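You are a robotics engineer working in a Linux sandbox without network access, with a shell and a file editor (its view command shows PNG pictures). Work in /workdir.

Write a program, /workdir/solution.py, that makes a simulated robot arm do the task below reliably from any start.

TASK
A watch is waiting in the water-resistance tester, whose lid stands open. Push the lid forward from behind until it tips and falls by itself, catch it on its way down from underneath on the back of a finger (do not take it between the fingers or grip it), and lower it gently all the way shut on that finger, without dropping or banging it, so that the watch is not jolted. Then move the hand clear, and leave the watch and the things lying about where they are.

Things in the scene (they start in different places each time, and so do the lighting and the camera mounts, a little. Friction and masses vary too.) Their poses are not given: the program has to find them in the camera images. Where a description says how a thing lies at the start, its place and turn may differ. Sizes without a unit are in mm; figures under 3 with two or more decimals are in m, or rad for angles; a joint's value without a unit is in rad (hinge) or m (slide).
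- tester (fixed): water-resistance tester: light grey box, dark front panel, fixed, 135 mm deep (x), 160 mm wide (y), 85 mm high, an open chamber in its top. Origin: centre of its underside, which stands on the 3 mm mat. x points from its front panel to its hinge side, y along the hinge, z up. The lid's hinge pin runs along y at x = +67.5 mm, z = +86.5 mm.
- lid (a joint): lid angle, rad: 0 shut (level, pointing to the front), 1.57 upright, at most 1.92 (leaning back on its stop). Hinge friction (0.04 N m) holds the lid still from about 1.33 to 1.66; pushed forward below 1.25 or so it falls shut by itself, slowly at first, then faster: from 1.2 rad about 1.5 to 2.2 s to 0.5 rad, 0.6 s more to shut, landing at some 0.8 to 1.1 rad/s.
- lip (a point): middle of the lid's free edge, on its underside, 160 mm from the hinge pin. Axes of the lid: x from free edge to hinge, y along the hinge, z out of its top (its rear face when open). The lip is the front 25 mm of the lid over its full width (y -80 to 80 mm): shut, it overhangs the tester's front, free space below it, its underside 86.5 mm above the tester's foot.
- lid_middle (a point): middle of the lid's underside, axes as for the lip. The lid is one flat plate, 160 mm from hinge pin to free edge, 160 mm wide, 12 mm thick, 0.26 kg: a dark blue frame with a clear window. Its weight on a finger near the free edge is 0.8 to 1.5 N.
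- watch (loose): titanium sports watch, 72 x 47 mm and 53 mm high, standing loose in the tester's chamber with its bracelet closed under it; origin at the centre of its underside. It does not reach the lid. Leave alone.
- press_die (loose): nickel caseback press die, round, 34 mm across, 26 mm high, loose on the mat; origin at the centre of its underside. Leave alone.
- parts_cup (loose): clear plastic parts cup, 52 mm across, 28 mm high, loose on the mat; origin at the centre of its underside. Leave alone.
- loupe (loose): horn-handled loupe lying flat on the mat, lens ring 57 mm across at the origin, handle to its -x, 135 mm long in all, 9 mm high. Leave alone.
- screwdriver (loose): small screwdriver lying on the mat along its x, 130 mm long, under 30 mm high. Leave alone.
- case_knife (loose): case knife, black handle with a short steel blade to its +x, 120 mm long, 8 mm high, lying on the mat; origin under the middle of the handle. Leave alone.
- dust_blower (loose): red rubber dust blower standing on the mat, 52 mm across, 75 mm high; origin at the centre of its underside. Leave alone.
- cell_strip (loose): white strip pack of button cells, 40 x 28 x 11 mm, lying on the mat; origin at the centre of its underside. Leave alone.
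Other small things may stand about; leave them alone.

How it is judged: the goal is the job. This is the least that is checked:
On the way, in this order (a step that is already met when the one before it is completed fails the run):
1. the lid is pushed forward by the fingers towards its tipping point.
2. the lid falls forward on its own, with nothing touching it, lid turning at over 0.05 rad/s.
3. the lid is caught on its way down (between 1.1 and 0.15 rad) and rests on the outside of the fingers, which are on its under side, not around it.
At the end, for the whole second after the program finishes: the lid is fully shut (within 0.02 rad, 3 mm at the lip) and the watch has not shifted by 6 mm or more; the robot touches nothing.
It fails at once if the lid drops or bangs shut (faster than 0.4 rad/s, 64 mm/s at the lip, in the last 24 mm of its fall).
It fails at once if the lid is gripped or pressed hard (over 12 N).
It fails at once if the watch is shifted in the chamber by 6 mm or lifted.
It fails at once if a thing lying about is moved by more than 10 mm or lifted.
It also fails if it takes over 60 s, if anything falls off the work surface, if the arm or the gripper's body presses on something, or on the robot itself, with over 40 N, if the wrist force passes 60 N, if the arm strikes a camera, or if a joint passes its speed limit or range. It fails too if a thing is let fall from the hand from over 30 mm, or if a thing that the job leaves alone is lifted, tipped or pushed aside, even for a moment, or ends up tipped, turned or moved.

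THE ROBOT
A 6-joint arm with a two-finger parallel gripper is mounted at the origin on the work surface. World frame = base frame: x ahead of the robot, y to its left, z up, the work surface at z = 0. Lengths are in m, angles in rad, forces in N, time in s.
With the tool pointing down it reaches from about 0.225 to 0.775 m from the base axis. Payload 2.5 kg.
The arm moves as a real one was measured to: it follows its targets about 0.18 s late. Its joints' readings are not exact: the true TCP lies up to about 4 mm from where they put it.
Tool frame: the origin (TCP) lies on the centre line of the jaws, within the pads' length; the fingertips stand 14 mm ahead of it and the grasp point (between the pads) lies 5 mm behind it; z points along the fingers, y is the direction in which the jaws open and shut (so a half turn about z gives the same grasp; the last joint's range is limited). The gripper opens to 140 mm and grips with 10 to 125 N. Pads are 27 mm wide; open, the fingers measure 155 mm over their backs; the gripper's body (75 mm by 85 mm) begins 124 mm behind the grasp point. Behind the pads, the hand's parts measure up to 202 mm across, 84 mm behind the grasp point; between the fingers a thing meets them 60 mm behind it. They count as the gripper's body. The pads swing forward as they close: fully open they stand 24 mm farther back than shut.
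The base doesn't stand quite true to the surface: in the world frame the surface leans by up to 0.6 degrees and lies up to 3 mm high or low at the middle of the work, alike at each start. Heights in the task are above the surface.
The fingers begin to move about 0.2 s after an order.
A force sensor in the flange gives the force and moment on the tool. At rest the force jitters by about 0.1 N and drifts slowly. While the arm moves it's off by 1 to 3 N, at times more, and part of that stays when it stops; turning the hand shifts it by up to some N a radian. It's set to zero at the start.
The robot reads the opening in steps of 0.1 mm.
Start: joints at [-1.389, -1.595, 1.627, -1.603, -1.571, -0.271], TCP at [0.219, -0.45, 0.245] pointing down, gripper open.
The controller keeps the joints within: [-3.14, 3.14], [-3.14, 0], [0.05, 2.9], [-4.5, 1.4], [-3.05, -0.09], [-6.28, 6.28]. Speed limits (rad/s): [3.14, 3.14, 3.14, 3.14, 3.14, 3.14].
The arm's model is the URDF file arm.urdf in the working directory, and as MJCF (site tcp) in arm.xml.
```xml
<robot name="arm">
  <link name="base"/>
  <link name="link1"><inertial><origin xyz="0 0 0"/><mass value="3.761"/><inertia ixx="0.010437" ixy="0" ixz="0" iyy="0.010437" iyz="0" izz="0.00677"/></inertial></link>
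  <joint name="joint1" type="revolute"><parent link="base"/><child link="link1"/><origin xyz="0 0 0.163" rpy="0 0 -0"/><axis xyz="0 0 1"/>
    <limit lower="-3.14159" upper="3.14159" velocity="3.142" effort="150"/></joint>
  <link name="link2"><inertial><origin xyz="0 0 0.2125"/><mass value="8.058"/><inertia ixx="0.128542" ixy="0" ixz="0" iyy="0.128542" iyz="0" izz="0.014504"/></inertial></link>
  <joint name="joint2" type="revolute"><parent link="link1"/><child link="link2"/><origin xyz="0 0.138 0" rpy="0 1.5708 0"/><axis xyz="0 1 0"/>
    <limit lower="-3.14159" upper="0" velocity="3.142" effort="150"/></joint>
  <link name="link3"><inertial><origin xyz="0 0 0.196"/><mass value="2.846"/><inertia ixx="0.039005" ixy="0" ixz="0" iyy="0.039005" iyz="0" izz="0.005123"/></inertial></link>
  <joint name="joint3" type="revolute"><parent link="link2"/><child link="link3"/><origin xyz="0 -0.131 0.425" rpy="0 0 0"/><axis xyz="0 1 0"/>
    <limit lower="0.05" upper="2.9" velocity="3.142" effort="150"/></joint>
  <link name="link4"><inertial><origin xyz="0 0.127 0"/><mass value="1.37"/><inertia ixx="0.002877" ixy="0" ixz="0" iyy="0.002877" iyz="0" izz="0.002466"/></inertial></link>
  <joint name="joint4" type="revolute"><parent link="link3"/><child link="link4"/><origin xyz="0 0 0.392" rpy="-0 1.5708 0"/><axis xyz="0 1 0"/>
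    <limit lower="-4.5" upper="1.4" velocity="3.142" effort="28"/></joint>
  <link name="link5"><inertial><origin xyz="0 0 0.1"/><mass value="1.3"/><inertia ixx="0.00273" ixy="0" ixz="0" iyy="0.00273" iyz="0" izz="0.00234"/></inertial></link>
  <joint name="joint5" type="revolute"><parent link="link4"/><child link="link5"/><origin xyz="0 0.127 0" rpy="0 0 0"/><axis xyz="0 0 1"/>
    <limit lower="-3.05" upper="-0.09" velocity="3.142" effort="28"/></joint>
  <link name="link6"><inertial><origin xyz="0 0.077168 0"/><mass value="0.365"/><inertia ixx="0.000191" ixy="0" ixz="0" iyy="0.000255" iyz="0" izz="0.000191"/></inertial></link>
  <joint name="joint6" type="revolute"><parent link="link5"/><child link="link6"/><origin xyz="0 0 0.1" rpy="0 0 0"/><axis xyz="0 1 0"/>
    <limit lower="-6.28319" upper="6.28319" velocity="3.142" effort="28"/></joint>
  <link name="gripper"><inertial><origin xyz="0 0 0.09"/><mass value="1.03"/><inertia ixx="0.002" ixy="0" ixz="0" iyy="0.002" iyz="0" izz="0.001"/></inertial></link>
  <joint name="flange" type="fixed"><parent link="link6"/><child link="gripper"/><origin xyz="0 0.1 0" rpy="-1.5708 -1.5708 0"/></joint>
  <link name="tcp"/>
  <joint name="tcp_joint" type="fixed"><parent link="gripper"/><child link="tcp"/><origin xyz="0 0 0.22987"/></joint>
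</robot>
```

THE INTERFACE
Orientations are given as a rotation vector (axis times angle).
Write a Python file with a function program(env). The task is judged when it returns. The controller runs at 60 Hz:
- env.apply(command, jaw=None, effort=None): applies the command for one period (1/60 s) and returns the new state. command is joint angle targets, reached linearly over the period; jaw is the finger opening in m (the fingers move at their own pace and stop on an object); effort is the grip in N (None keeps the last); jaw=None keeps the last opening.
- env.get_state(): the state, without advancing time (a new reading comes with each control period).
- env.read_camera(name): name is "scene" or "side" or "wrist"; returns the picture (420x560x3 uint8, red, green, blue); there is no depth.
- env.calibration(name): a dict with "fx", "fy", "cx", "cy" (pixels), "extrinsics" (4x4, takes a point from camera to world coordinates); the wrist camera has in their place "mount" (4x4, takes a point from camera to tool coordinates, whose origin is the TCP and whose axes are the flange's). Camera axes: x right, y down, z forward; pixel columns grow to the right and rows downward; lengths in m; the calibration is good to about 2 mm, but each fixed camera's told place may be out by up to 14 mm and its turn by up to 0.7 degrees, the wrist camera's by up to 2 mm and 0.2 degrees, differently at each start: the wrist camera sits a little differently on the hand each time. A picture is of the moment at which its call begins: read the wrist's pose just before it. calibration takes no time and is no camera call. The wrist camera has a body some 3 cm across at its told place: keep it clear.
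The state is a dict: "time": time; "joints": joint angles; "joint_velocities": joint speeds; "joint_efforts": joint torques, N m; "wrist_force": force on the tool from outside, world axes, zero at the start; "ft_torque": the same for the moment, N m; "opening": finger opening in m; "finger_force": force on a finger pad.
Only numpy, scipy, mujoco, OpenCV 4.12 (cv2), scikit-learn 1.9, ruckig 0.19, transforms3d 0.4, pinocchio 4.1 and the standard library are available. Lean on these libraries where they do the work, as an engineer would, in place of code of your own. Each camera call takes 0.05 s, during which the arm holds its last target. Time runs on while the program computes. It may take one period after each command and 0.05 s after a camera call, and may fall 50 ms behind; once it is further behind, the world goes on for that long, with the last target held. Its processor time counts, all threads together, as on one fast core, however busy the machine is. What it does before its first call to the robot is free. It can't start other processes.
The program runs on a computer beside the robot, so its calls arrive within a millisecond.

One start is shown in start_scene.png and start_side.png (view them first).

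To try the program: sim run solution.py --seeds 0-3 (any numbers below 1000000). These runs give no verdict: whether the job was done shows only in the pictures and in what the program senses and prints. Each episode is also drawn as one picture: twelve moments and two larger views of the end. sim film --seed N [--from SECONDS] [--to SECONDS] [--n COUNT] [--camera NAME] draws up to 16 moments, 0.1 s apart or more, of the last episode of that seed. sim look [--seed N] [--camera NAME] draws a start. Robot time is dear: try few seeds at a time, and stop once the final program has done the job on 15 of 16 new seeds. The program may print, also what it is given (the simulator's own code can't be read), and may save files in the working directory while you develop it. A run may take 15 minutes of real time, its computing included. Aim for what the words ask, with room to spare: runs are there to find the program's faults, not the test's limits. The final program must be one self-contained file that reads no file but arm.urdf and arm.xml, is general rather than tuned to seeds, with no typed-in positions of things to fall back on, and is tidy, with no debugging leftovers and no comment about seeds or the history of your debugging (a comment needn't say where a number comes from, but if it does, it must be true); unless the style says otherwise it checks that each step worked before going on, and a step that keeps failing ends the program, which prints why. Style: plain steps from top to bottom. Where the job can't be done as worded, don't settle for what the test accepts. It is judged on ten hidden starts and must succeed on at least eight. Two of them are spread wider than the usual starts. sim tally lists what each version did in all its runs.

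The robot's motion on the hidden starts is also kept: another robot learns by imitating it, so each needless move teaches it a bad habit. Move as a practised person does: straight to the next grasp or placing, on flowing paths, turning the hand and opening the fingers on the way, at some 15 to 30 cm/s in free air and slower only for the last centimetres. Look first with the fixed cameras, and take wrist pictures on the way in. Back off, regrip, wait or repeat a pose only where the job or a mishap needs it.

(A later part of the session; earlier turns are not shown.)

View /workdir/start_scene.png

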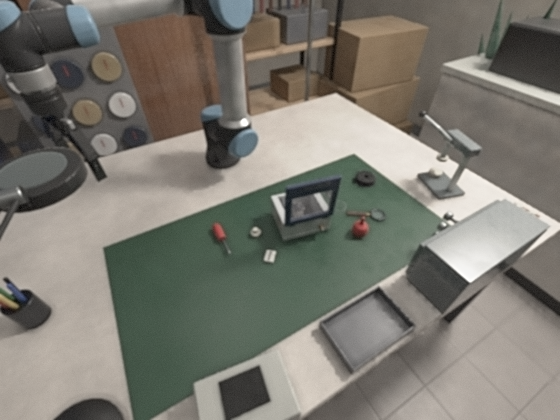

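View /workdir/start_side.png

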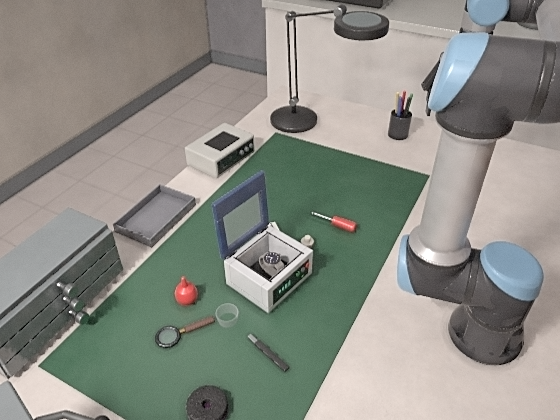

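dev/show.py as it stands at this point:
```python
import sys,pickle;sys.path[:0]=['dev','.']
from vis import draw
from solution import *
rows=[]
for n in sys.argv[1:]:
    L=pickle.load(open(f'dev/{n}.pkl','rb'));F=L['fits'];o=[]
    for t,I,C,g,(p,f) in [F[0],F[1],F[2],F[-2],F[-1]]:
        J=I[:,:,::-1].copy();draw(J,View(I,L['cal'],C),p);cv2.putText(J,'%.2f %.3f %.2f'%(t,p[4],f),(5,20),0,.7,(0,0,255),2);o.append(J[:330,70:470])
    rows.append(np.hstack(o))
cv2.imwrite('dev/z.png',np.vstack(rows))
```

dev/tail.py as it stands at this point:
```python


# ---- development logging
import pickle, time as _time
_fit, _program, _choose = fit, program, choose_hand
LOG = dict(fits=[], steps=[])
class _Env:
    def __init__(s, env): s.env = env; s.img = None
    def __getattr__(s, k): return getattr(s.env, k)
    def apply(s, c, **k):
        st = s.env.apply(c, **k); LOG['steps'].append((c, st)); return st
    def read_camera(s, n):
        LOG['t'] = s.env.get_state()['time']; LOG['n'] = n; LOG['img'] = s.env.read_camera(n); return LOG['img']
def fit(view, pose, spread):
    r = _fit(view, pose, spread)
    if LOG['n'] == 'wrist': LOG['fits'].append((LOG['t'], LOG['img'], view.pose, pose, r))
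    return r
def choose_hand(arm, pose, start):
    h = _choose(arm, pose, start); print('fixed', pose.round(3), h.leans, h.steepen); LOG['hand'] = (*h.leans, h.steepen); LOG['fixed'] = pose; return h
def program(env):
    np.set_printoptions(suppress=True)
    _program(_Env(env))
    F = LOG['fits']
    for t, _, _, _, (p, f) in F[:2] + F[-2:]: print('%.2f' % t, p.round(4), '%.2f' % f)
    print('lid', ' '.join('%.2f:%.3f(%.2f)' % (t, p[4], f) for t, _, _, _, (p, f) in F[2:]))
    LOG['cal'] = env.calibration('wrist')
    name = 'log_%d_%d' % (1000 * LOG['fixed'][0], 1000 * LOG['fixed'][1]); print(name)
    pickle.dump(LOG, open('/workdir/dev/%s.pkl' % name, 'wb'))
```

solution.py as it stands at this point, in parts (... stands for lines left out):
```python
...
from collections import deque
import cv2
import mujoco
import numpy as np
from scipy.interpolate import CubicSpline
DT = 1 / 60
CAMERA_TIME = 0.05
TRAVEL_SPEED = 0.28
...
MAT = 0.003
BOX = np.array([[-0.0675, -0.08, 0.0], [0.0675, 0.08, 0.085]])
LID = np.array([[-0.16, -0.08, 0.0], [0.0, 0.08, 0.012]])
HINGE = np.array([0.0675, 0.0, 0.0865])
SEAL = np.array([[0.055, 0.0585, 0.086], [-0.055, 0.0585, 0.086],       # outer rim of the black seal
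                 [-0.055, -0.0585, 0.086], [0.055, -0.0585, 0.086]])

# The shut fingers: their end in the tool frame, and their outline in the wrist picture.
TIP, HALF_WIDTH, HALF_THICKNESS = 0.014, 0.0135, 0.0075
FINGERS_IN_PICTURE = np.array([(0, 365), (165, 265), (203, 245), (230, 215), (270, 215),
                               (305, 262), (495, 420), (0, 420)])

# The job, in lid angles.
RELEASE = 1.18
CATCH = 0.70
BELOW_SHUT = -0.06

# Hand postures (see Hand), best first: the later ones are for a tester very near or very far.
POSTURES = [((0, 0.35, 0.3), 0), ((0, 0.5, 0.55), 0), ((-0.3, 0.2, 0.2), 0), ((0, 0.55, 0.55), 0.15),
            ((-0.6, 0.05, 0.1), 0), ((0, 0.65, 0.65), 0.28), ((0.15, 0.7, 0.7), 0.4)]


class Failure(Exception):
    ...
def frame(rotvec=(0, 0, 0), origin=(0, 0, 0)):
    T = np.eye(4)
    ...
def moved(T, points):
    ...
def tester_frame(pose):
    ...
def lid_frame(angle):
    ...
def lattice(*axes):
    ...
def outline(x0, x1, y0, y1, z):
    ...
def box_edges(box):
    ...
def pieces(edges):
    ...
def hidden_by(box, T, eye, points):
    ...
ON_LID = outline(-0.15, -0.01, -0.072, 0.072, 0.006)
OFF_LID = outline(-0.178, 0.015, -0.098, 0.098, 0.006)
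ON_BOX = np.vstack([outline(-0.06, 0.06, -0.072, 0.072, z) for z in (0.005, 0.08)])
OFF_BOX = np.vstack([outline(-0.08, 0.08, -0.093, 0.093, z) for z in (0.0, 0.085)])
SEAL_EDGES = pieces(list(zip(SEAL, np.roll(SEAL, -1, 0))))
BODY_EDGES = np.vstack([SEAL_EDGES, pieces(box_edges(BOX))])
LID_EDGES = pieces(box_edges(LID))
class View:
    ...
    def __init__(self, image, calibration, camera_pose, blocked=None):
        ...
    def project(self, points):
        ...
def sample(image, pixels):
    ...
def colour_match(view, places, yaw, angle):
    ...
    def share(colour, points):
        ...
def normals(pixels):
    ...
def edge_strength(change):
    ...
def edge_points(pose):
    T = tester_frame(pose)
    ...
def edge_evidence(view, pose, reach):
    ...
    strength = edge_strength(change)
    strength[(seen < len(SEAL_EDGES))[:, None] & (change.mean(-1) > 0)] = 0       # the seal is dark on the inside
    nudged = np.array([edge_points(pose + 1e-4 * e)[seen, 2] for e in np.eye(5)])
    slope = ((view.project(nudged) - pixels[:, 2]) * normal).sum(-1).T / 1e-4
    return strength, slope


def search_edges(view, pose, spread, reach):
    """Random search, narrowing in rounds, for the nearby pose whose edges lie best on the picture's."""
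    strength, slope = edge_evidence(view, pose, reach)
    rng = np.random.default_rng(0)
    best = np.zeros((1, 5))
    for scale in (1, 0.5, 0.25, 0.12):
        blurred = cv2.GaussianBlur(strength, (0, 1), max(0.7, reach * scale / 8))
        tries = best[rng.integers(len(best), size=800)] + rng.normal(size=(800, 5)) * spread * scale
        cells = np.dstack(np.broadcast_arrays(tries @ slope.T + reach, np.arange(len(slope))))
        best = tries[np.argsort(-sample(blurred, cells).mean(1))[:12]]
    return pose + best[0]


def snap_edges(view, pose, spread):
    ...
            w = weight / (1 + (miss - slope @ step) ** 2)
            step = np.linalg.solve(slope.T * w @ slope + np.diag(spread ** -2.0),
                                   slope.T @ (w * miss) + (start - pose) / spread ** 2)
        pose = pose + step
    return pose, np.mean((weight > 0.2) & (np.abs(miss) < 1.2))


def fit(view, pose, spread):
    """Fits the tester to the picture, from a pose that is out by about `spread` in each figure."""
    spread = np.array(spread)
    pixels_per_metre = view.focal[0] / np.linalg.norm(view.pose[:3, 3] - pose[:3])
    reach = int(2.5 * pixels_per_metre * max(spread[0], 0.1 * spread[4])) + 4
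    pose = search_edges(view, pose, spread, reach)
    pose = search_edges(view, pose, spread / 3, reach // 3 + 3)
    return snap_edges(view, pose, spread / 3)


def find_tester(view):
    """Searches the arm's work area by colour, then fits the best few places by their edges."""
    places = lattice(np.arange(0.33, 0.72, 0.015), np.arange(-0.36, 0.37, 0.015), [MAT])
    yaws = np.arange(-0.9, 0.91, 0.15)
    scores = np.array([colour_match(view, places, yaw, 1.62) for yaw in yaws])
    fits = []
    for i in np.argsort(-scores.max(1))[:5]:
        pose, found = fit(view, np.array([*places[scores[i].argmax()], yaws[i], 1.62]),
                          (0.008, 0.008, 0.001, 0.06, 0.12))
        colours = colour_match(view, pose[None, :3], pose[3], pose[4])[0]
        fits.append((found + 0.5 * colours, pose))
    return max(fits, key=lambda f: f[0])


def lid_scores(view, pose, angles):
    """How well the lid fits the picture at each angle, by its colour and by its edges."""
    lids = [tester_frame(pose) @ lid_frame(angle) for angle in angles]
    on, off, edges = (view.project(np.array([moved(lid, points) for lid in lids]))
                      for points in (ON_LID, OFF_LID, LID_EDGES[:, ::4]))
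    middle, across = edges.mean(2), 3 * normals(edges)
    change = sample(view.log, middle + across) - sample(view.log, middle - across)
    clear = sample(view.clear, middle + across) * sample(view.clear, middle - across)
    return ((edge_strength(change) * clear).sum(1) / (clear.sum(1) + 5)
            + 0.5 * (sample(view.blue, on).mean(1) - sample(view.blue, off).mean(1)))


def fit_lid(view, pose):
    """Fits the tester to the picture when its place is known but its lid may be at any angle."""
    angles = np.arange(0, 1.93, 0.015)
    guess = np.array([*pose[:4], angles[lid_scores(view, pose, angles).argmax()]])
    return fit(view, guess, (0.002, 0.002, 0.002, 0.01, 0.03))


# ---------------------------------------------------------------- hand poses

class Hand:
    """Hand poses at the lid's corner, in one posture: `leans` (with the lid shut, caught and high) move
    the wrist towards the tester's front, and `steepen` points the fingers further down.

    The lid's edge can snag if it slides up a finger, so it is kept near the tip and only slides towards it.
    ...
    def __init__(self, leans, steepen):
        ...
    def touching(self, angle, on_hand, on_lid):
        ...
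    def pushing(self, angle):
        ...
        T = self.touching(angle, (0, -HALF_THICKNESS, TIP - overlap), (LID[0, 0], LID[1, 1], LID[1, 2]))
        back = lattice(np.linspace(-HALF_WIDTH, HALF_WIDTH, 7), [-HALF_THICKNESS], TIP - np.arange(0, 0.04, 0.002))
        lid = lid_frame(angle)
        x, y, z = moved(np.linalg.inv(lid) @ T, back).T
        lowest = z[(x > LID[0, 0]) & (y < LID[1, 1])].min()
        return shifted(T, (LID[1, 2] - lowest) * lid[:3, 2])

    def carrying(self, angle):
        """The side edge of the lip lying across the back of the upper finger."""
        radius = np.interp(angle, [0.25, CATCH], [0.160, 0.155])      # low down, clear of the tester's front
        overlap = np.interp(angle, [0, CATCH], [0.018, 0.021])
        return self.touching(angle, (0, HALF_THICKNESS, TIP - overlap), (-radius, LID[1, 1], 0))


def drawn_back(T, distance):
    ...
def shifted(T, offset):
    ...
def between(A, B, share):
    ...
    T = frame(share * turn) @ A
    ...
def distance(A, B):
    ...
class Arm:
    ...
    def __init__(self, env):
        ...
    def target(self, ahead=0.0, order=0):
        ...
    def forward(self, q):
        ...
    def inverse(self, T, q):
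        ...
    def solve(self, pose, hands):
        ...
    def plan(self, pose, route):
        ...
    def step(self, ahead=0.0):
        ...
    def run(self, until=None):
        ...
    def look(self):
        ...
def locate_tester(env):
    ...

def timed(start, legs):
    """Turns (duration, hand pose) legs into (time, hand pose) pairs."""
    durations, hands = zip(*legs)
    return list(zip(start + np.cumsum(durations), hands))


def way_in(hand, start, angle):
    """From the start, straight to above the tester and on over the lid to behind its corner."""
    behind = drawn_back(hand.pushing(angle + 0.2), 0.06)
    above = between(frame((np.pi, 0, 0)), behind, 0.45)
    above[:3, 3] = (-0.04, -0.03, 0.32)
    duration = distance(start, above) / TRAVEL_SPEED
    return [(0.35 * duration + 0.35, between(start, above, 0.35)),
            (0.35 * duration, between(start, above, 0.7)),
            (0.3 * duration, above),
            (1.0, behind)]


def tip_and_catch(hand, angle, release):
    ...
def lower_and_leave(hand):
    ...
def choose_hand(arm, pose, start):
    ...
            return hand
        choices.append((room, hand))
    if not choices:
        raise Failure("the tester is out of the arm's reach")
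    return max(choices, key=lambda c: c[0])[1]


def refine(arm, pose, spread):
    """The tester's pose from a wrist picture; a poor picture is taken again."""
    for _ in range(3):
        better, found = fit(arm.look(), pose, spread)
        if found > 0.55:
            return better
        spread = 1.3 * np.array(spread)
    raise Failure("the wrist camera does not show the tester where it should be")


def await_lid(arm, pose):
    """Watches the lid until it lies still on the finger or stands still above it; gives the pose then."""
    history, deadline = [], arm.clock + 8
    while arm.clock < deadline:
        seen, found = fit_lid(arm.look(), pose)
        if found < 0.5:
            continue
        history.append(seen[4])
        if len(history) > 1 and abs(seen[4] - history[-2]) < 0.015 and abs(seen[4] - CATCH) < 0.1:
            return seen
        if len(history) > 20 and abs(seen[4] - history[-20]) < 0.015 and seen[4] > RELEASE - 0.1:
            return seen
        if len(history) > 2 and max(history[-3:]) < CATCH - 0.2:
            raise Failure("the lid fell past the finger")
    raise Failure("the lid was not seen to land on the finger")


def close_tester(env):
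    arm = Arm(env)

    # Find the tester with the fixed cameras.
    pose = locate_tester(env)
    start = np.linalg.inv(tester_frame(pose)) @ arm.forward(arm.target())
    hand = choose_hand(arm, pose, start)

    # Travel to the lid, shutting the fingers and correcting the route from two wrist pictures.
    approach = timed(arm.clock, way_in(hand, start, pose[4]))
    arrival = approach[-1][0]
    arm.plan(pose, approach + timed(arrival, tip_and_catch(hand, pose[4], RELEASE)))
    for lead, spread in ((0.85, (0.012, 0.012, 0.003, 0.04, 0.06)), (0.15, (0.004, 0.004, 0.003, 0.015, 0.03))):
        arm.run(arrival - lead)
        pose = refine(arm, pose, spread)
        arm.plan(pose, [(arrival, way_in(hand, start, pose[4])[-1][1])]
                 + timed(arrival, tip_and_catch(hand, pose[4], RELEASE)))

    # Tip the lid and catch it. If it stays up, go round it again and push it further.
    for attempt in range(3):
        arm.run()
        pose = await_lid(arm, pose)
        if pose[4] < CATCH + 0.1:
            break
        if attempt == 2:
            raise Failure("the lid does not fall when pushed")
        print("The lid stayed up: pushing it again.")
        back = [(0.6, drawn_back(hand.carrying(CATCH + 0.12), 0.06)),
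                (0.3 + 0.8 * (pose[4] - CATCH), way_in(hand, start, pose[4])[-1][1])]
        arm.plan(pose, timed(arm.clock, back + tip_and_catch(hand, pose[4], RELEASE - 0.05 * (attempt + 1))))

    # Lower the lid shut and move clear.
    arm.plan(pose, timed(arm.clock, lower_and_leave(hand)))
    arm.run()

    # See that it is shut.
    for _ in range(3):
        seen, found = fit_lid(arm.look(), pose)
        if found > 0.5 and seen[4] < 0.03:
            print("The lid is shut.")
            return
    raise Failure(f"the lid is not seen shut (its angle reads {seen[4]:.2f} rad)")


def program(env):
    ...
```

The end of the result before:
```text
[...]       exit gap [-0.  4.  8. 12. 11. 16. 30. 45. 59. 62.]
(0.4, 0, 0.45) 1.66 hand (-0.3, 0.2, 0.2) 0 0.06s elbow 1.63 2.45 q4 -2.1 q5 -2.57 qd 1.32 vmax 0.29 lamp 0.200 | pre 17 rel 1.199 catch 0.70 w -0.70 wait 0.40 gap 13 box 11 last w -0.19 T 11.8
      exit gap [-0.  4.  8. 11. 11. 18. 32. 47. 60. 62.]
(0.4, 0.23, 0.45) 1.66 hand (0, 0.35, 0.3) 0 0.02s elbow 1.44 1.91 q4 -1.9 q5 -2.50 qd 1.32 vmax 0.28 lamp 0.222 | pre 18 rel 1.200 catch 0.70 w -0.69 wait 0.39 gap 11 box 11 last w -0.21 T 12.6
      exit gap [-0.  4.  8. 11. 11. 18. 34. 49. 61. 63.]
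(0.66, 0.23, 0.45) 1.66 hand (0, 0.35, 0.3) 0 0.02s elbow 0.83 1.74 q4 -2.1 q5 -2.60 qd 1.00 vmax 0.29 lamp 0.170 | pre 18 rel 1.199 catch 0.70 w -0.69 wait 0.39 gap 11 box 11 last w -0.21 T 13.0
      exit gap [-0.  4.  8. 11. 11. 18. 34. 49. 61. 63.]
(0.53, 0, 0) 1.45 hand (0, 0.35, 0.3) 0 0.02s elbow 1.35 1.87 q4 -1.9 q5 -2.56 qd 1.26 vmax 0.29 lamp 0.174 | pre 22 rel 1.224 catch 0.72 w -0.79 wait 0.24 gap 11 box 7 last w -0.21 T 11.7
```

```bash
cd /workdir; python3 - <<'E'
s=open('solution.py').read()
def rep(a,b):
    global s
    assert s.count(a)==1,a
    s=s.replace(a,b)
rep("len(history) > 2 and max(history[-3:]) < CATCH - 0.2","len(history) > 12 and max(history[-12:]) < CATCH - 0.2")
rep('''def way_in(hand, start, angle):
    """From the start, straight to above the tester and on over the lid to behind its corner."""
    behind = drawn_back(hand.pushing(angle + 0.2), 0.06)
''','''def way_in(hand, start, angle):
    """From the start, straight to above the tester and on over the lid to behind its corner."""
    behind = hand.behind(angle)
''')
rep('''    def carrying(self''','''    def behind(self, angle):
        """Above and behind the lid's corner, ready to come down for the push."""
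        return drawn_back(self.pushing(angle + 0.2), 0.06)

    def carrying(self''')
rep('''[(arrival, way_in(hand, start, pose[4])[-1][1])]
                 + timed''','''[(arrival, hand.behind(pose[4]))] + timed''')
rep("way_in(hand, start, pose[4])[-1][1])]\n","hand.behind(pose[4]))]\n")
rep('''# The job, in lid angles.
RELEASE = 1.18
CATCH = 0.70
BELOW_SHUT = -0.06
''','''# The job, in lid angles.
RELEASE = 1.18          # the push ends here, past the tipping point
CATCH = 0.70            # the finger waits here for the lid
BELOW_SHUT = -0.06      # the finger goes on to here, so that the lid is off it
''')
open('solution.py','w').write(s)
E
for v in "far:POSTURES = POSTURES[-1:]" "near:POSTURES = POSTURES[4:5]"; do (cat solution.py dev/tail.py; echo "${v#*:}") > dev/dbg_${v%%:*}.py; done
(cat solution.py dev/tail.py; cat <<'E'
_tip = tip_and_catch
def tip_and_catch(hand, angle, release):
    return _tip(hand, angle, 1.42 if release == RELEASE else release)
E
) > dev/dbg_retry.py
sim run dev/dbg_far.py --seeds 33; sim run dev/dbg_near.py --seeds 36; sim run dev/dbg_retry.py --seeds 46
```

```text
seed 33: ran (13.13 s, 0.12 s of it while the program computed)
  peaks (forces smoothed over 0.04 s; joint_speed as a share of its limit): {'wrist_N': 1.67, 'joint_speed': 0.58}
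  printed:
    fixed [ 0.594  0.087  0.001 -0.145  1.573] (0.15, 0.7, 0.7) 0.4
    The lid is shut.
    2.95 [ 0.602   0.0836 -0.0013 -0.1439  1.5969] 0.77
    3.65 [ 0.6024  0.0811 -0.0023 -0.1435  1.6116] 0.65
    7.12 [ 0.6023  0.0815 -0.001  -0.1527  0.705 ] 0.83
    11.78 [ 0.602   0.0769 -0.002  -0.153  -0.025 ] 0.88
    lid 6.53:0.949(0.74) 6.62:0.910(0.80) 6.70:0.869(0.78) 6.78:0.823(0.75) 6.87:0.774(0.84) 6.95:0.737(0.79) 7.03:0.704(0.83) 7.12:0.705(0.83) 11.78:-0.025(0.88)
    log_593_87
seed 33 drawn, picture: /workdir/pics/film_9_33.png
1 run
seed 36: ran (12.6 s, 0.08 s of it while the program computed)
  peaks (forces smoothed over 0.04 s; joint_speed as a share of its limit): {'wrist_N': 2.01, 'joint_speed': 0.37}
  printed:
    fixed [ 0.469 -0.11   0.003 -0.05   1.587] (-0.6, 0.05, 0.1) 0
    The lid is shut.
    2.10 [ 0.4686 -0.1136 -0.0016 -0.0623  1.6043] 0.98
    2.80 [ 0.4688 -0.1141 -0.0019 -0.0613  1.6043] 0.81
    6.58 [ 0.4687 -0.1155 -0.0015 -0.0587  0.6848] 0.94
    11.25 [ 0.4682 -0.1163 -0.001  -0.055  -0.0143] 0.94
    lid 5.67:1.032(0.72) 5.75:1.009(0.75) 5.83:0.981(0.78) 5.92:0.950(0.74) 6.00:0.919(0.71) 6.08:0.884(0.65) 6.17:0.832(0.86) 6.25:0.793(0.81) 6.33:0.747(0.88) 6.42:0.701(0.92) 6.50:0.684(0.90) 6.58:0.685(0.94) 11.25:-0.014(0.94)
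    log_469_-110
seed 36 drawn, picture: /workdir/pics/film_10_36.png
1 run
seed 46: ran (17.74 s, 0.06 s of it while the program computed)
  peaks (forces smoothed over 0.04 s; joint_speed as a share of its limit): {'wrist_N': 2.76, 'joint_speed': 0.47}
  printed:
    fixed [ 0.526 -0.104  0.002  0.067  1.669] (0, 0.35, 0.3) 0
    The lid stayed up: pushing it again.
    The lid is shut.
    2.21 [ 0.5162 -0.1086 -0.0018  0.0703  1.6446] 0.93
    2.91 [ 0.5157 -0.1088 -0.0006  0.067   1.644 ] 0.91
    11.72 [ 0.5164 -0.1103 -0.0016  0.0573  0.7013] 0.78
    16.39 [ 0.5188 -0.1182 -0.0062  0.0748 -0.003 ] 0.83
    lid 5.42:1.421(0.74) 5.51:1.419(0.71) 5.59:1.418(0.74) 5.67:1.417(0.75) 5.76:1.419(0.77) 5.84:1.416(0.71) 5.92:1.416(0.75) 6.01:1.416(0.73) 6.09:1.417(0.72) 6.17:1.416(0.72) 6.26:1.415(0.73) 6.34:1.417(0.73) 6.42:1.416(0.72) 6.51:1.416(0.75) 6.59:1.415(0.73) 6.67:1.417(0.73) 6.76:1.415(0.73) 6.84:1.415(0.73) 6.92:1.416(0.72) 7.01:1.417(0.71) 7.09:1.416(0.72) 11.14:0.937(0.87) 11.22:0.906(0.78) 11.31:0.871(0.80) 11.39:0.836(0.81) 11.47:0.795(0.75) 11.56:0.753(0.83) 11.64:0.708(0.85) 11.72:0.701(0.78) 16.39:-0.003(0.83)
    log_525_-103
seed 46 drawn, picture: /workdir/pics/film_11_46.png
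1 run
```

```bash
cd /workdir; python3 dev/show.py log_593_87 log_469_-110 log_525_-103; cat > dev/t9.py <<'E'
import sys,pickle,time,glob;sys.path[:0]=['dev','.']
from solution import *
rng=np.random.default_rng(1)
for n in sorted(glob.glob('dev/log_*.pkl')):
    L=pickle.load(open(n,'rb'));V=[View(f[1],L['cal'],f[2],FINGERS_IN_PICTURE) for f in L['fits'][:2]];ref=L['fits'][1][4][0];bad=[];fs=[];E=[]
    for k in range(40):
        g=ref+rng.uniform(-1,1,5)*[.025,.025,.003,.07,.12];g[2]=.003
        p,f1=fit(V[0],g,(0.012, 0.012, 0.003, 0.04, 0.06));p,f2=fit(V[1],p,(0.004, 0.004, 0.003, 0.015, 0.03));e=np.abs(p-ref);fs.append((f1,f2));E.append(e)
        if e[:3].max()>.003 or e[4]>.04:bad.append((np.round(p-ref,3).tolist(),round(f1,2),round(f2,2)))
    print(n,(L['fixed']-ref).round(3),np.min(fs,0).round(2),len(bad),bad[:3])
E
python3 dev/t9.py
```

View /workdir/dev/z.png

View /workdir/pics/film_10_36.png

```text
dev/log_469_-110.pkl [ 0.     0.004  0.005  0.012 -0.017] [0.57 0.51] 5 [([-0.001, -0.001, -0.002, -0.001, 0.116], np.float64(0.85), np.float64(0.64)), ([-0.001, -0.022, 0.001, 0.004, -0.025], np.float64(0.57), np.float64(0.51)), ([0.001, 0.001, 0.002, -0.004, -0.096], np.float64(0.84), np.float64(0.71))]
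dev/log_501_-92.pkl [0.005 0.007 0.002 0.02  0.008] [0.5  0.31] 17 [([0.016, -0.021, -0.003, -0.004, -0.149], np.float64(0.67), np.float64(0.31)), ([0.001, 0.001, 0.002, -0.003, -0.105], np.float64(0.84), np.float64(0.79)), ([0.001, 0.002, 0.002, -0.008, -0.141], np.float64(0.81), np.float64(0.7))]
dev/log_525_-103.pkl [ 0.01   0.005  0.003 -0.     0.025] [0.65 0.46] 10 [([0.0, 0.0, 0.001, -0.0, -0.119], np.float64(0.79), np.float64(0.79)), ([0.0, -0.0, -0.0, -0.002, -0.118], np.float64(0.81), np.float64(0.77)), ([0.0, 0.0, 0.0, -0.002, -0.119], np.float64(0.79), np.float64(0.77))]
dev/log_565_67.pkl [ 0.002  0.002 -0.     0.019 -0.004] [0.51 0.46] 10 [([0.0, -0.0, -0.0, -0.005, -0.073], np.float64(0.8), np.float64(0.74)), ([0.0, -0.0, -0.0, -0.003, -0.083], np.float64(0.75), np.float64(0.72)), ([0.003, -0.024, -0.003, -0.002, -0.004], np.float64(0.51), np.float64(0.62))]
dev/log_570_-101.pkl [-0.01   0.013 -0.001 -0.001 -0.015] [0.44 0.48] 13 [([0.0, 0.0, 0.001, -0.004, -0.086], np.float64(0.83), np.float64(0.89)), ([0.0, 0.0, 0.0, 0.001, -0.15], np.float64(0.76), np.float64(0.89)), ([0.0, 0.0, 0.0, -0.0, -0.15], np.float64(0.8), np.float64(0.89))]
dev/log_593_87.pkl [-0.009  0.006  0.003 -0.002 -0.039] [0.4  0.39] 3 [([-0.002, 0.002, 0.003, -0.01, 0.029], np.float64(0.82), np.float64(0.64)), ([-0.002, 0.002, 0.003, -0.009, 0.023], np.float64(0.84), np.float64(0.62)), ([-0.003, -0.021, 0.0, 0.024, 0.07], np.float64(0.4), np.float64(0.39))]
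dev/log_624_149.pkl [0.001 0.009 0.002 0.041 0.007] [0.47 0.48] 11 [([0.001, 0.001, 0.001, 0.005, -0.109], np.float64(0.69), np.float64(0.83)), ([0.001, 0.001, 0.001, 0.007, -0.109], np.float64(0.7), np.float64(0.83)), ([0.013, -0.0, -0.0, 0.02, -0.005], np.float64(0.59), np.float64(0.66))]
```

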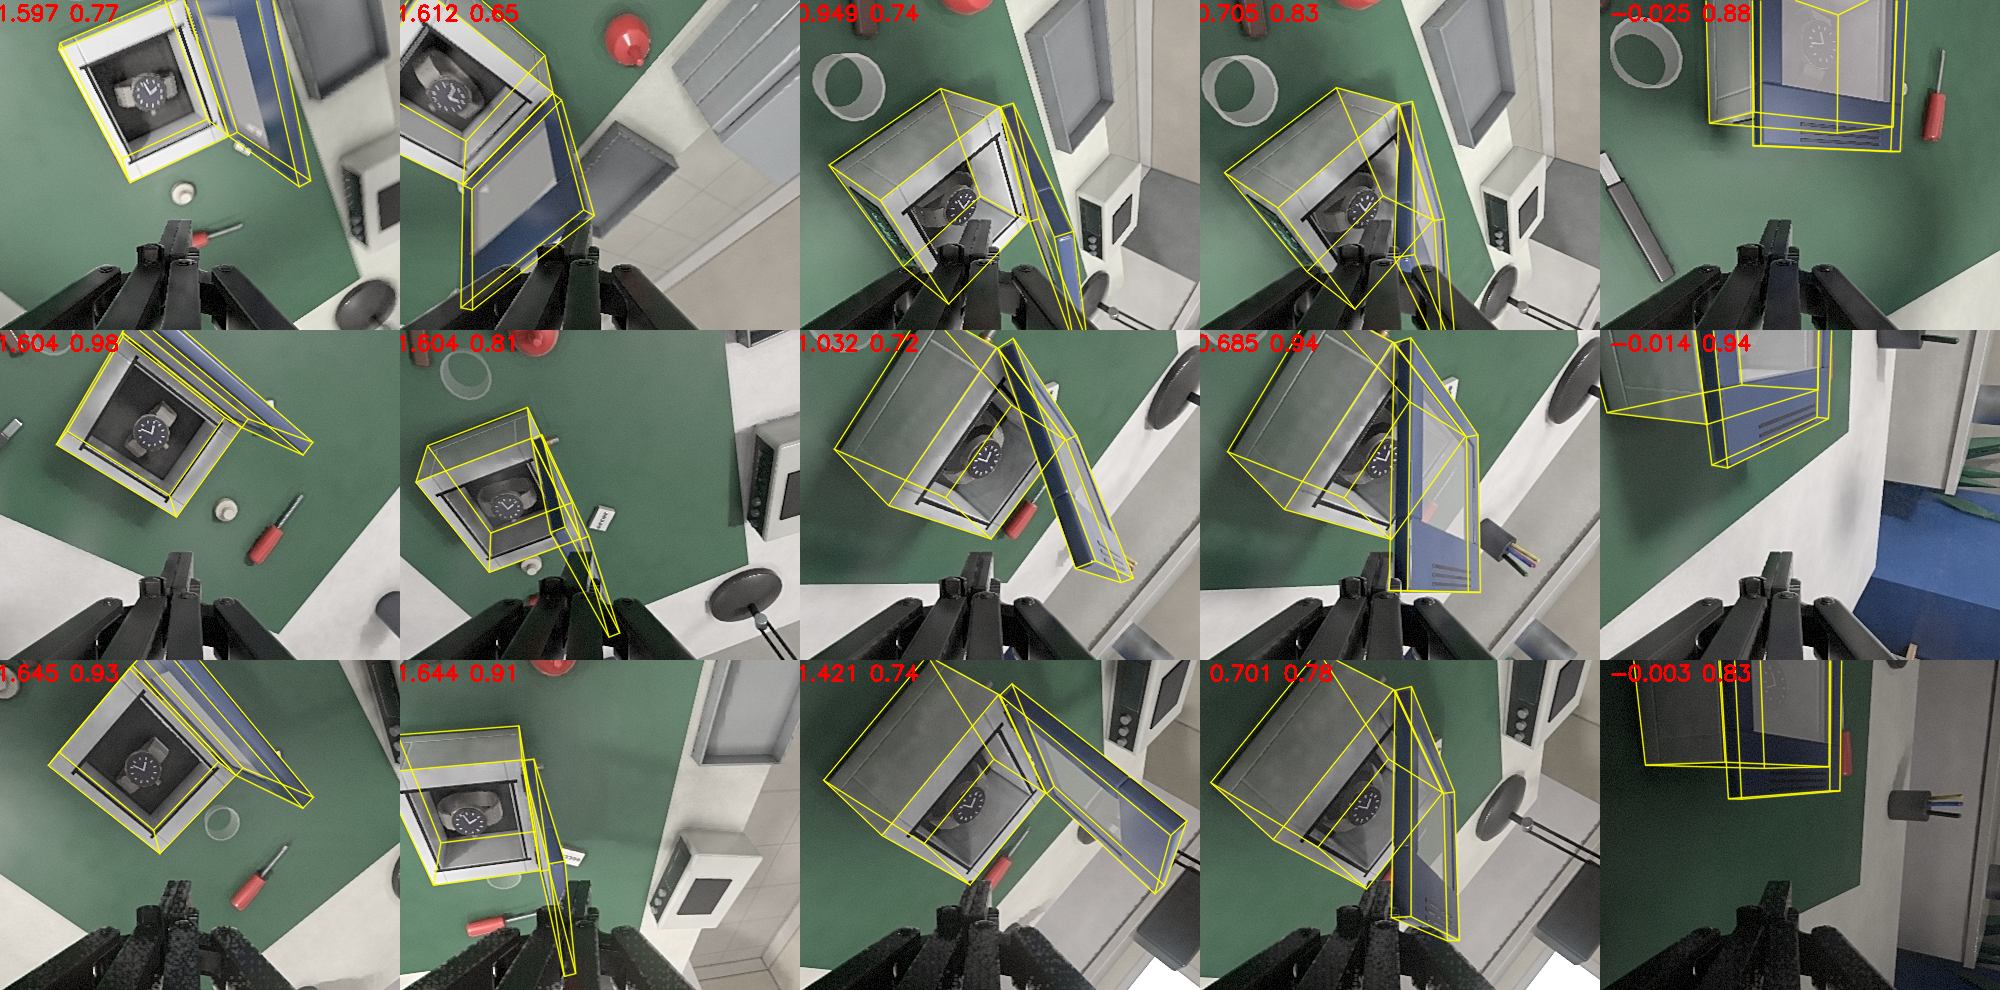

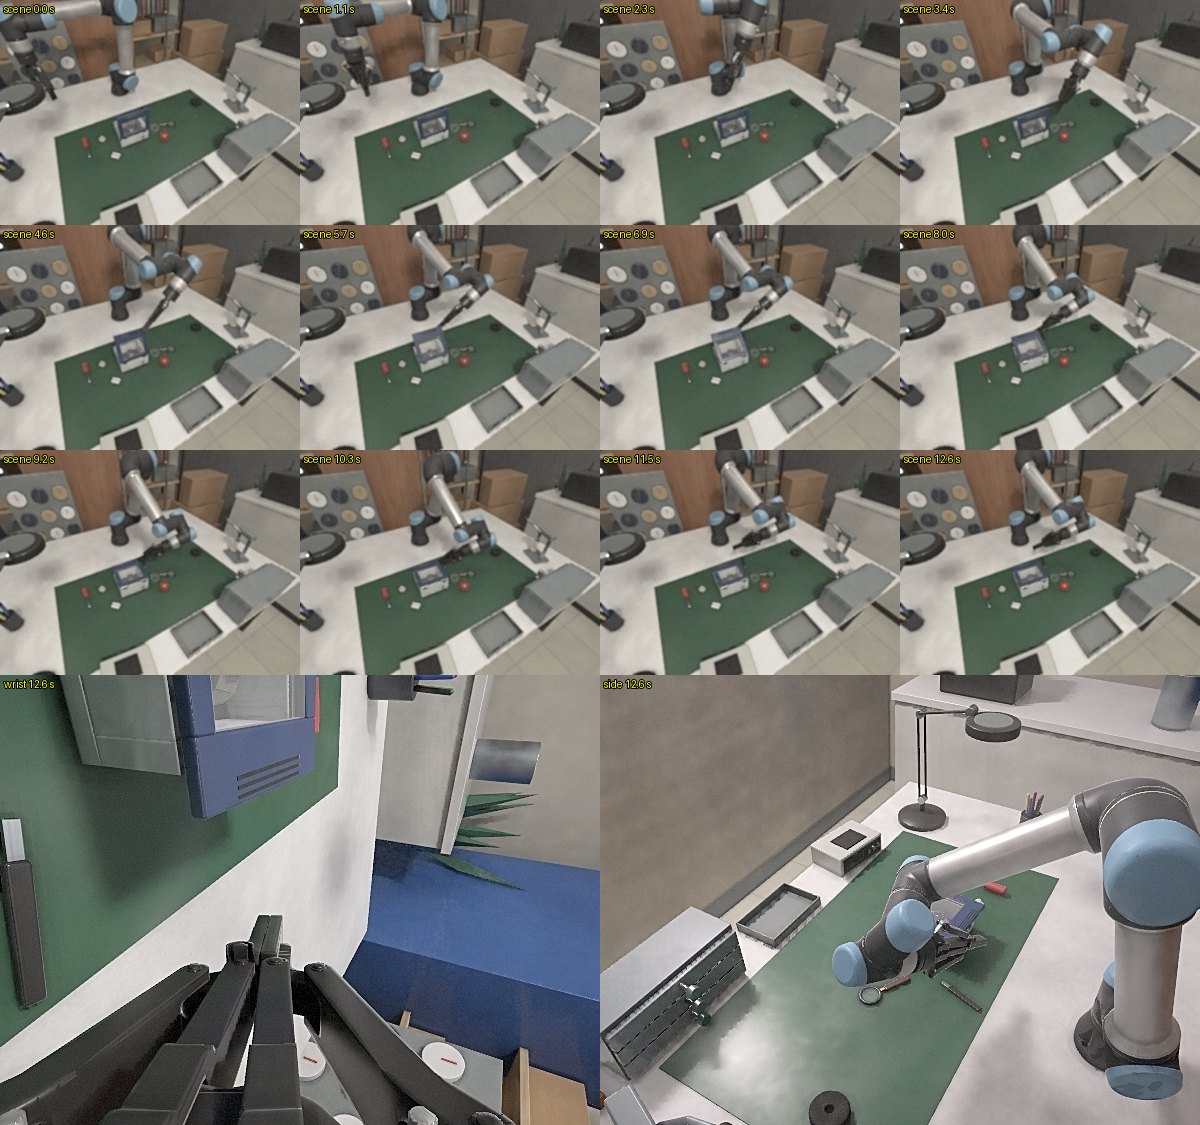

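```bash
cd /workdir; python3 - <<'E'
s=open('solution.py').read()
def rep(a,b):
    global s
    assert s.count(a)==1,a
    s=s.replace(a,b)
a=s.index('def find_tester');b=s.index('def lid_scores')
s=s[:a]+'''def best_fit(view, guesses, spread):
    """(Score, pose) of the best fit from several guesses, judged by edges and by colour."""
    fits = []
    for guess in guesses:
        pose, found = fit(view, guess, spread)
        fits.append((found + 0.5 * colour_match(view, pose[None, :3], pose[3], pose[4])[0], pose))
    return max(fits, key=lambda f: f[0])


def find_tester(view):
    """Searches the arm's work area by colour, then fits the best few places by their edges."""
    places = lattice(np.arange(0.33, 0.72, 0.015), np.arange(-0.36, 0.37, 0.015), [MAT])
    yaws = np.arange(-0.9, 0.91, 0.15)
    scores = np.array([colour_match(view, places, yaw, 1.62) for yaw in yaws])
    guesses = [np.array([*places[scores[i].argmax()], yaws[i], 1.62]) for i in np.argsort(-scores.max(1))[:5]]
    return best_fit(view, guesses, (0.008, 0.008, 0.001, 0.06, 0.12))


'''+s[b:]
rep('''def fit_lid(view, pose):
    """Fits the tester to the picture when its place is known but its lid may be at any angle."""
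    angles = np.arange(0, 1.93, 0.015)
''','''def fit_lid(view, pose, lowest=0.0):
    """Fits the tester to the picture when its place is known but not its lid's angle."""
    angles = np.arange(lowest, 1.93, 0.015)
''')
rep('''# ---------------------------------------------------------------- hand poses''','''def fit_open_tester(view, pose, doubt):
    """Fits the open tester to a close picture, from a place that may be out by `doubt`."""
    steps = np.linspace(-doubt, doubt, 13)
    places = pose[:3] + lattice(steps, steps, [0])
    by_colour = np.array([*places[colour_match(view, places, pose[3], pose[4]).argmax()], *pose[3:]])
    _, pose = best_fit(view, [pose, by_colour], (doubt / 4, doubt / 4, 0.003, 1.3 * doubt, 0.05))
    return fit_lid(view, pose, lowest=1.3)


# ---------------------------------------------------------------- hand poses''')
rep('def refine(arm, pose, spread):','def refine(arm, pose, doubt):')
rep('fit(arm.look(), pose, spread)','fit_open_tester(arm.look(), pose, doubt)')
rep('        spread = 1.3 * np.array(spread)\n','        doubt *= 1.3\n')
rep('for lead, spread in ((0.85, (0.012, 0.012, 0.003, 0.04, 0.06)), (0.15, (0.004, 0.004, 0.003, 0.015, 0.03))):','for lead, doubt in ((0.85, 0.036), (0.15, 0.012)):')
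rep('refine(arm, pose, spread)','refine(arm, pose, doubt)')
open('solution.py','w').write(s)
s=open('dev/t9.py').read()
s=s.replace('fit(V[0],g,(0.012, 0.012, 0.003, 0.04, 0.06))','fit_open_tester(V[0],g,.036)').replace('fit(V[1],p,(0.004, 0.004, 0.003, 0.015, 0.03))','fit_open_tester(V[1],p,.012)').replace("len(bad),","len(bad),np.max(E,0).round(4),")
open('dev/t9.py','w').write(s)
E
time OMP_NUM_THREADS=1 python3 dev/t9.py
```

```text
dev/log_469_-110.pkl [ 0.     0.004  0.005  0.012 -0.017] [0.58 0.51] 2 [0.0022 0.023  0.0023 0.0112 0.0227] [([-0.002, -0.023, -0.002, 0.011, -0.013], np.float64(0.58), np.float64(0.51)), ([-0.001, -0.022, 0.001, 0.008, -0.023], np.float64(0.62), np.float64(0.53))]
dev/log_501_-92.pkl [0.005 0.007 0.002 0.02  0.008] [0.67 0.47] 6 [0.0122 0.0014 0.0033 0.008  0.1497] [([0.012, -0.001, -0.003, -0.003, -0.103], np.float64(0.95), np.float64(0.47)), ([0.012, -0.0, -0.003, -0.005, -0.148], np.float64(0.67), np.float64(0.56)), ([0.012, 0.0, -0.002, -0.007, -0.15], np.float64(0.95), np.float64(0.51))]
dev/log_525_-103.pkl [ 0.01   0.005  0.003 -0.     0.025] [0.4  0.57] 2 [0.0151 0.0215 0.004  0.0047 0.1932] [([0.002, -0.021, 0.001, 0.002, 0.021], np.float64(0.4), np.float64(0.57)), ([0.015, -0.002, -0.004, 0.005, -0.193], np.float64(0.8), np.float64(0.65))]
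dev/log_565_67.pkl [ 0.002  0.002 -0.     0.019 -0.004] [0.97 0.77] 0 [0.0002 0.0008 0.0011 0.0064 0.0041] []
dev/log_570_-101.pkl [-0.01   0.013 -0.001 -0.001 -0.015] [0.58 0.56] 1 [0.0139 0.0063 0.0026 0.0064 0.3085] [([0.014, -0.006, -0.003, 0.006, -0.309], np.float64(0.58), np.float64(0.56))]
dev/log_593_87.pkl [-0.009  0.006  0.003 -0.002 -0.039] [0.77 0.68] 0 [0.0002 0.0004 0.0007 0.0069 0.0116] []
dev/log_624_149.pkl [0.001 0.009 0.002 0.041 0.007] [0.76 0.76] 0 [0.0005 0.0005 0.0008 0.0053 0.0134] []

real	0m38.418s
user	0m38.199s
sys	0m0.272s
```

```bash
cd /workdir; python3 - <<'E'
s=open('solution.py').read()
def rep(a,b):
    global s
    assert s.count(a)==1,a
    s=s.replace(a,b)
a=s.index('def best_fit');b=s.index('def lid_scores')
s=s[:a]+'''def find_tester(view):
    """Searches the arm's work area by colour, then fits the best few places by their edges.
    Gives the best fit's score and pose."""
    places = lattice(np.arange(0.33, 0.72, 0.015), np.arange(-0.36, 0.37, 0.015), [MAT])
    yaws = np.arange(-0.9, 0.91, 0.15)
    scores = np.array([colour_match(view, places, yaw, 1.62) for yaw in yaws])
    fits = []
    for i in np.argsort(-scores.max(1))[:5]:
        guess = np.array([*places[scores[i].argmax()], yaws[i], 1.62])
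        pose, found = fit(view, guess, (0.008, 0.008, 0.001, 0.06, 0.12))
        fits.append((found + 0.5 * colour_match(view, pose[None, :3], pose[3], pose[4])[0], pose))
    return max(fits, key=lambda f: f[0])


'''+s[b:]
a=s.index('    steps = np.linspace(-doubt');b=s.index('    return fit_lid(view, pose, lowest')
s=s[:a]+'''    pose, _ = fit(view, pose, (doubt, doubt, 0.003, 3 * doubt, 0.03 + 2 * doubt), tries=3000)
'''+s[b:]
rep('from a place that may be out by `doubt`','from a place that is out by about `doubt`')
rep('def search_edges(view, pose, spread, reach):','def search_edges(view, pose, spread, reach, tries):')
rep('''        tries = best[rng.integers(len(best), size=800)] + rng.normal(size=(800, 5)) * spread * scale
        cells = np.dstack(np.broadcast_arrays(tries @ slope.T + reach, np.arange(len(slope))))
        best = tries[np.argsort(-sample(blurred, cells).mean(1))[:12]]''','''        steps = best[rng.integers(len(best), size=tries)] + rng.normal(size=(tries, 5)) * spread * scale
        cells = np.dstack(np.broadcast_arrays(steps @ slope.T + reach, np.arange(len(slope))))
        best = steps[np.argsort(-sample(blurred, cells).mean(1))[:tries // 60]]''')
rep('def fit(view, pose, spread):','def fit(view, pose, spread, tries=800):')
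rep('spread, reach)\n    pose = search_edges(view, pose, spread / 3, reach // 3 + 3)','spread, reach, tries)\n    pose = search_edges(view, pose, spread / 3, reach // 3 + 3, 800)')
rep('((0.85, 0.036), (0.15, 0.012))','((0.85, 0.016), (0.15, 0.003))')
open('solution.py','w').write(s)
s=open('dev/t9.py').read()
s=s.replace('.036','.016').replace(',.012)',',.003)')
open('dev/t9.py','w').write(s)
E
sed -i 's/^def fit(view, pose, spread):/def fit(view, pose, spread, **k):/; s/r = _fit(view, pose, spread)/r = _fit(view, pose, spread, **k)/; s/if LOG\[.n.\] == .wrist.:/if LOG["n"] == "wrist" and not k:/' dev/tail.py
time OMP_NUM_THREADS=1 python3 dev/t9.py
```

```text
dev/log_469_-110.pkl [ 0.     0.004  0.005  0.012 -0.017] [0.83 0.5 ] 1 [0.0115 0.0027 0.0021 0.0105 0.19  ] [([0.011, -0.003, -0.002, -0.011, -0.19], np.float64(0.83), np.float64(0.5))]
dev/log_501_-92.pkl [0.005 0.007 0.002 0.02  0.008] [0.92 0.53] 2 [0.0122 0.0015 0.0021 0.0074 0.1505] [([0.012, 0.001, -0.002, -0.006, -0.151], np.float64(0.95), np.float64(0.53)), ([0.012, 0.0, -0.002, -0.007, -0.149], np.float64(0.95), np.float64(0.53))]
dev/log_525_-103.pkl [ 0.01   0.005  0.003 -0.     0.025] [0.91 0.85] 0 [0.0003 0.0008 0.0012 0.0049 0.0037] []
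dev/log_565_67.pkl [ 0.002  0.002 -0.     0.019 -0.004] [0.97 0.51] 3 [0.0168 0.0045 0.0027 0.0076 0.2166] [([0.017, 0.005, 0.003, -0.002, -0.126], np.float64(0.98), np.float64(0.6)), ([0.017, 0.004, 0.003, -0.005, -0.127], np.float64(0.98), np.float64(0.6)), ([0.016, 0.002, -0.001, 0.008, -0.217], np.float64(0.98), np.float64(0.51))]
dev/log_570_-101.pkl [-0.01   0.013 -0.001 -0.001 -0.015] [0.86 0.91] 0 [0.0002 0.0003 0.0005 0.0032 0.0025] []
dev/log_593_87.pkl [-0.009  0.006  0.003 -0.002 -0.039] [0.76 0.67] 0 [0.0003 0.0005 0.0008 0.0029 0.0076] []
dev/log_624_149.pkl [0.001 0.009 0.002 0.041 0.007] [0.76 0.53] 1 [0.0136 0.0005 0.0011 0.0106 0.2265] [([0.014, 0.0, 0.001, 0.011, -0.227], np.float64(0.78), np.float64(0.53))]

real	0m32.141s
user	0m37.529s
sys	0m8.714s
```

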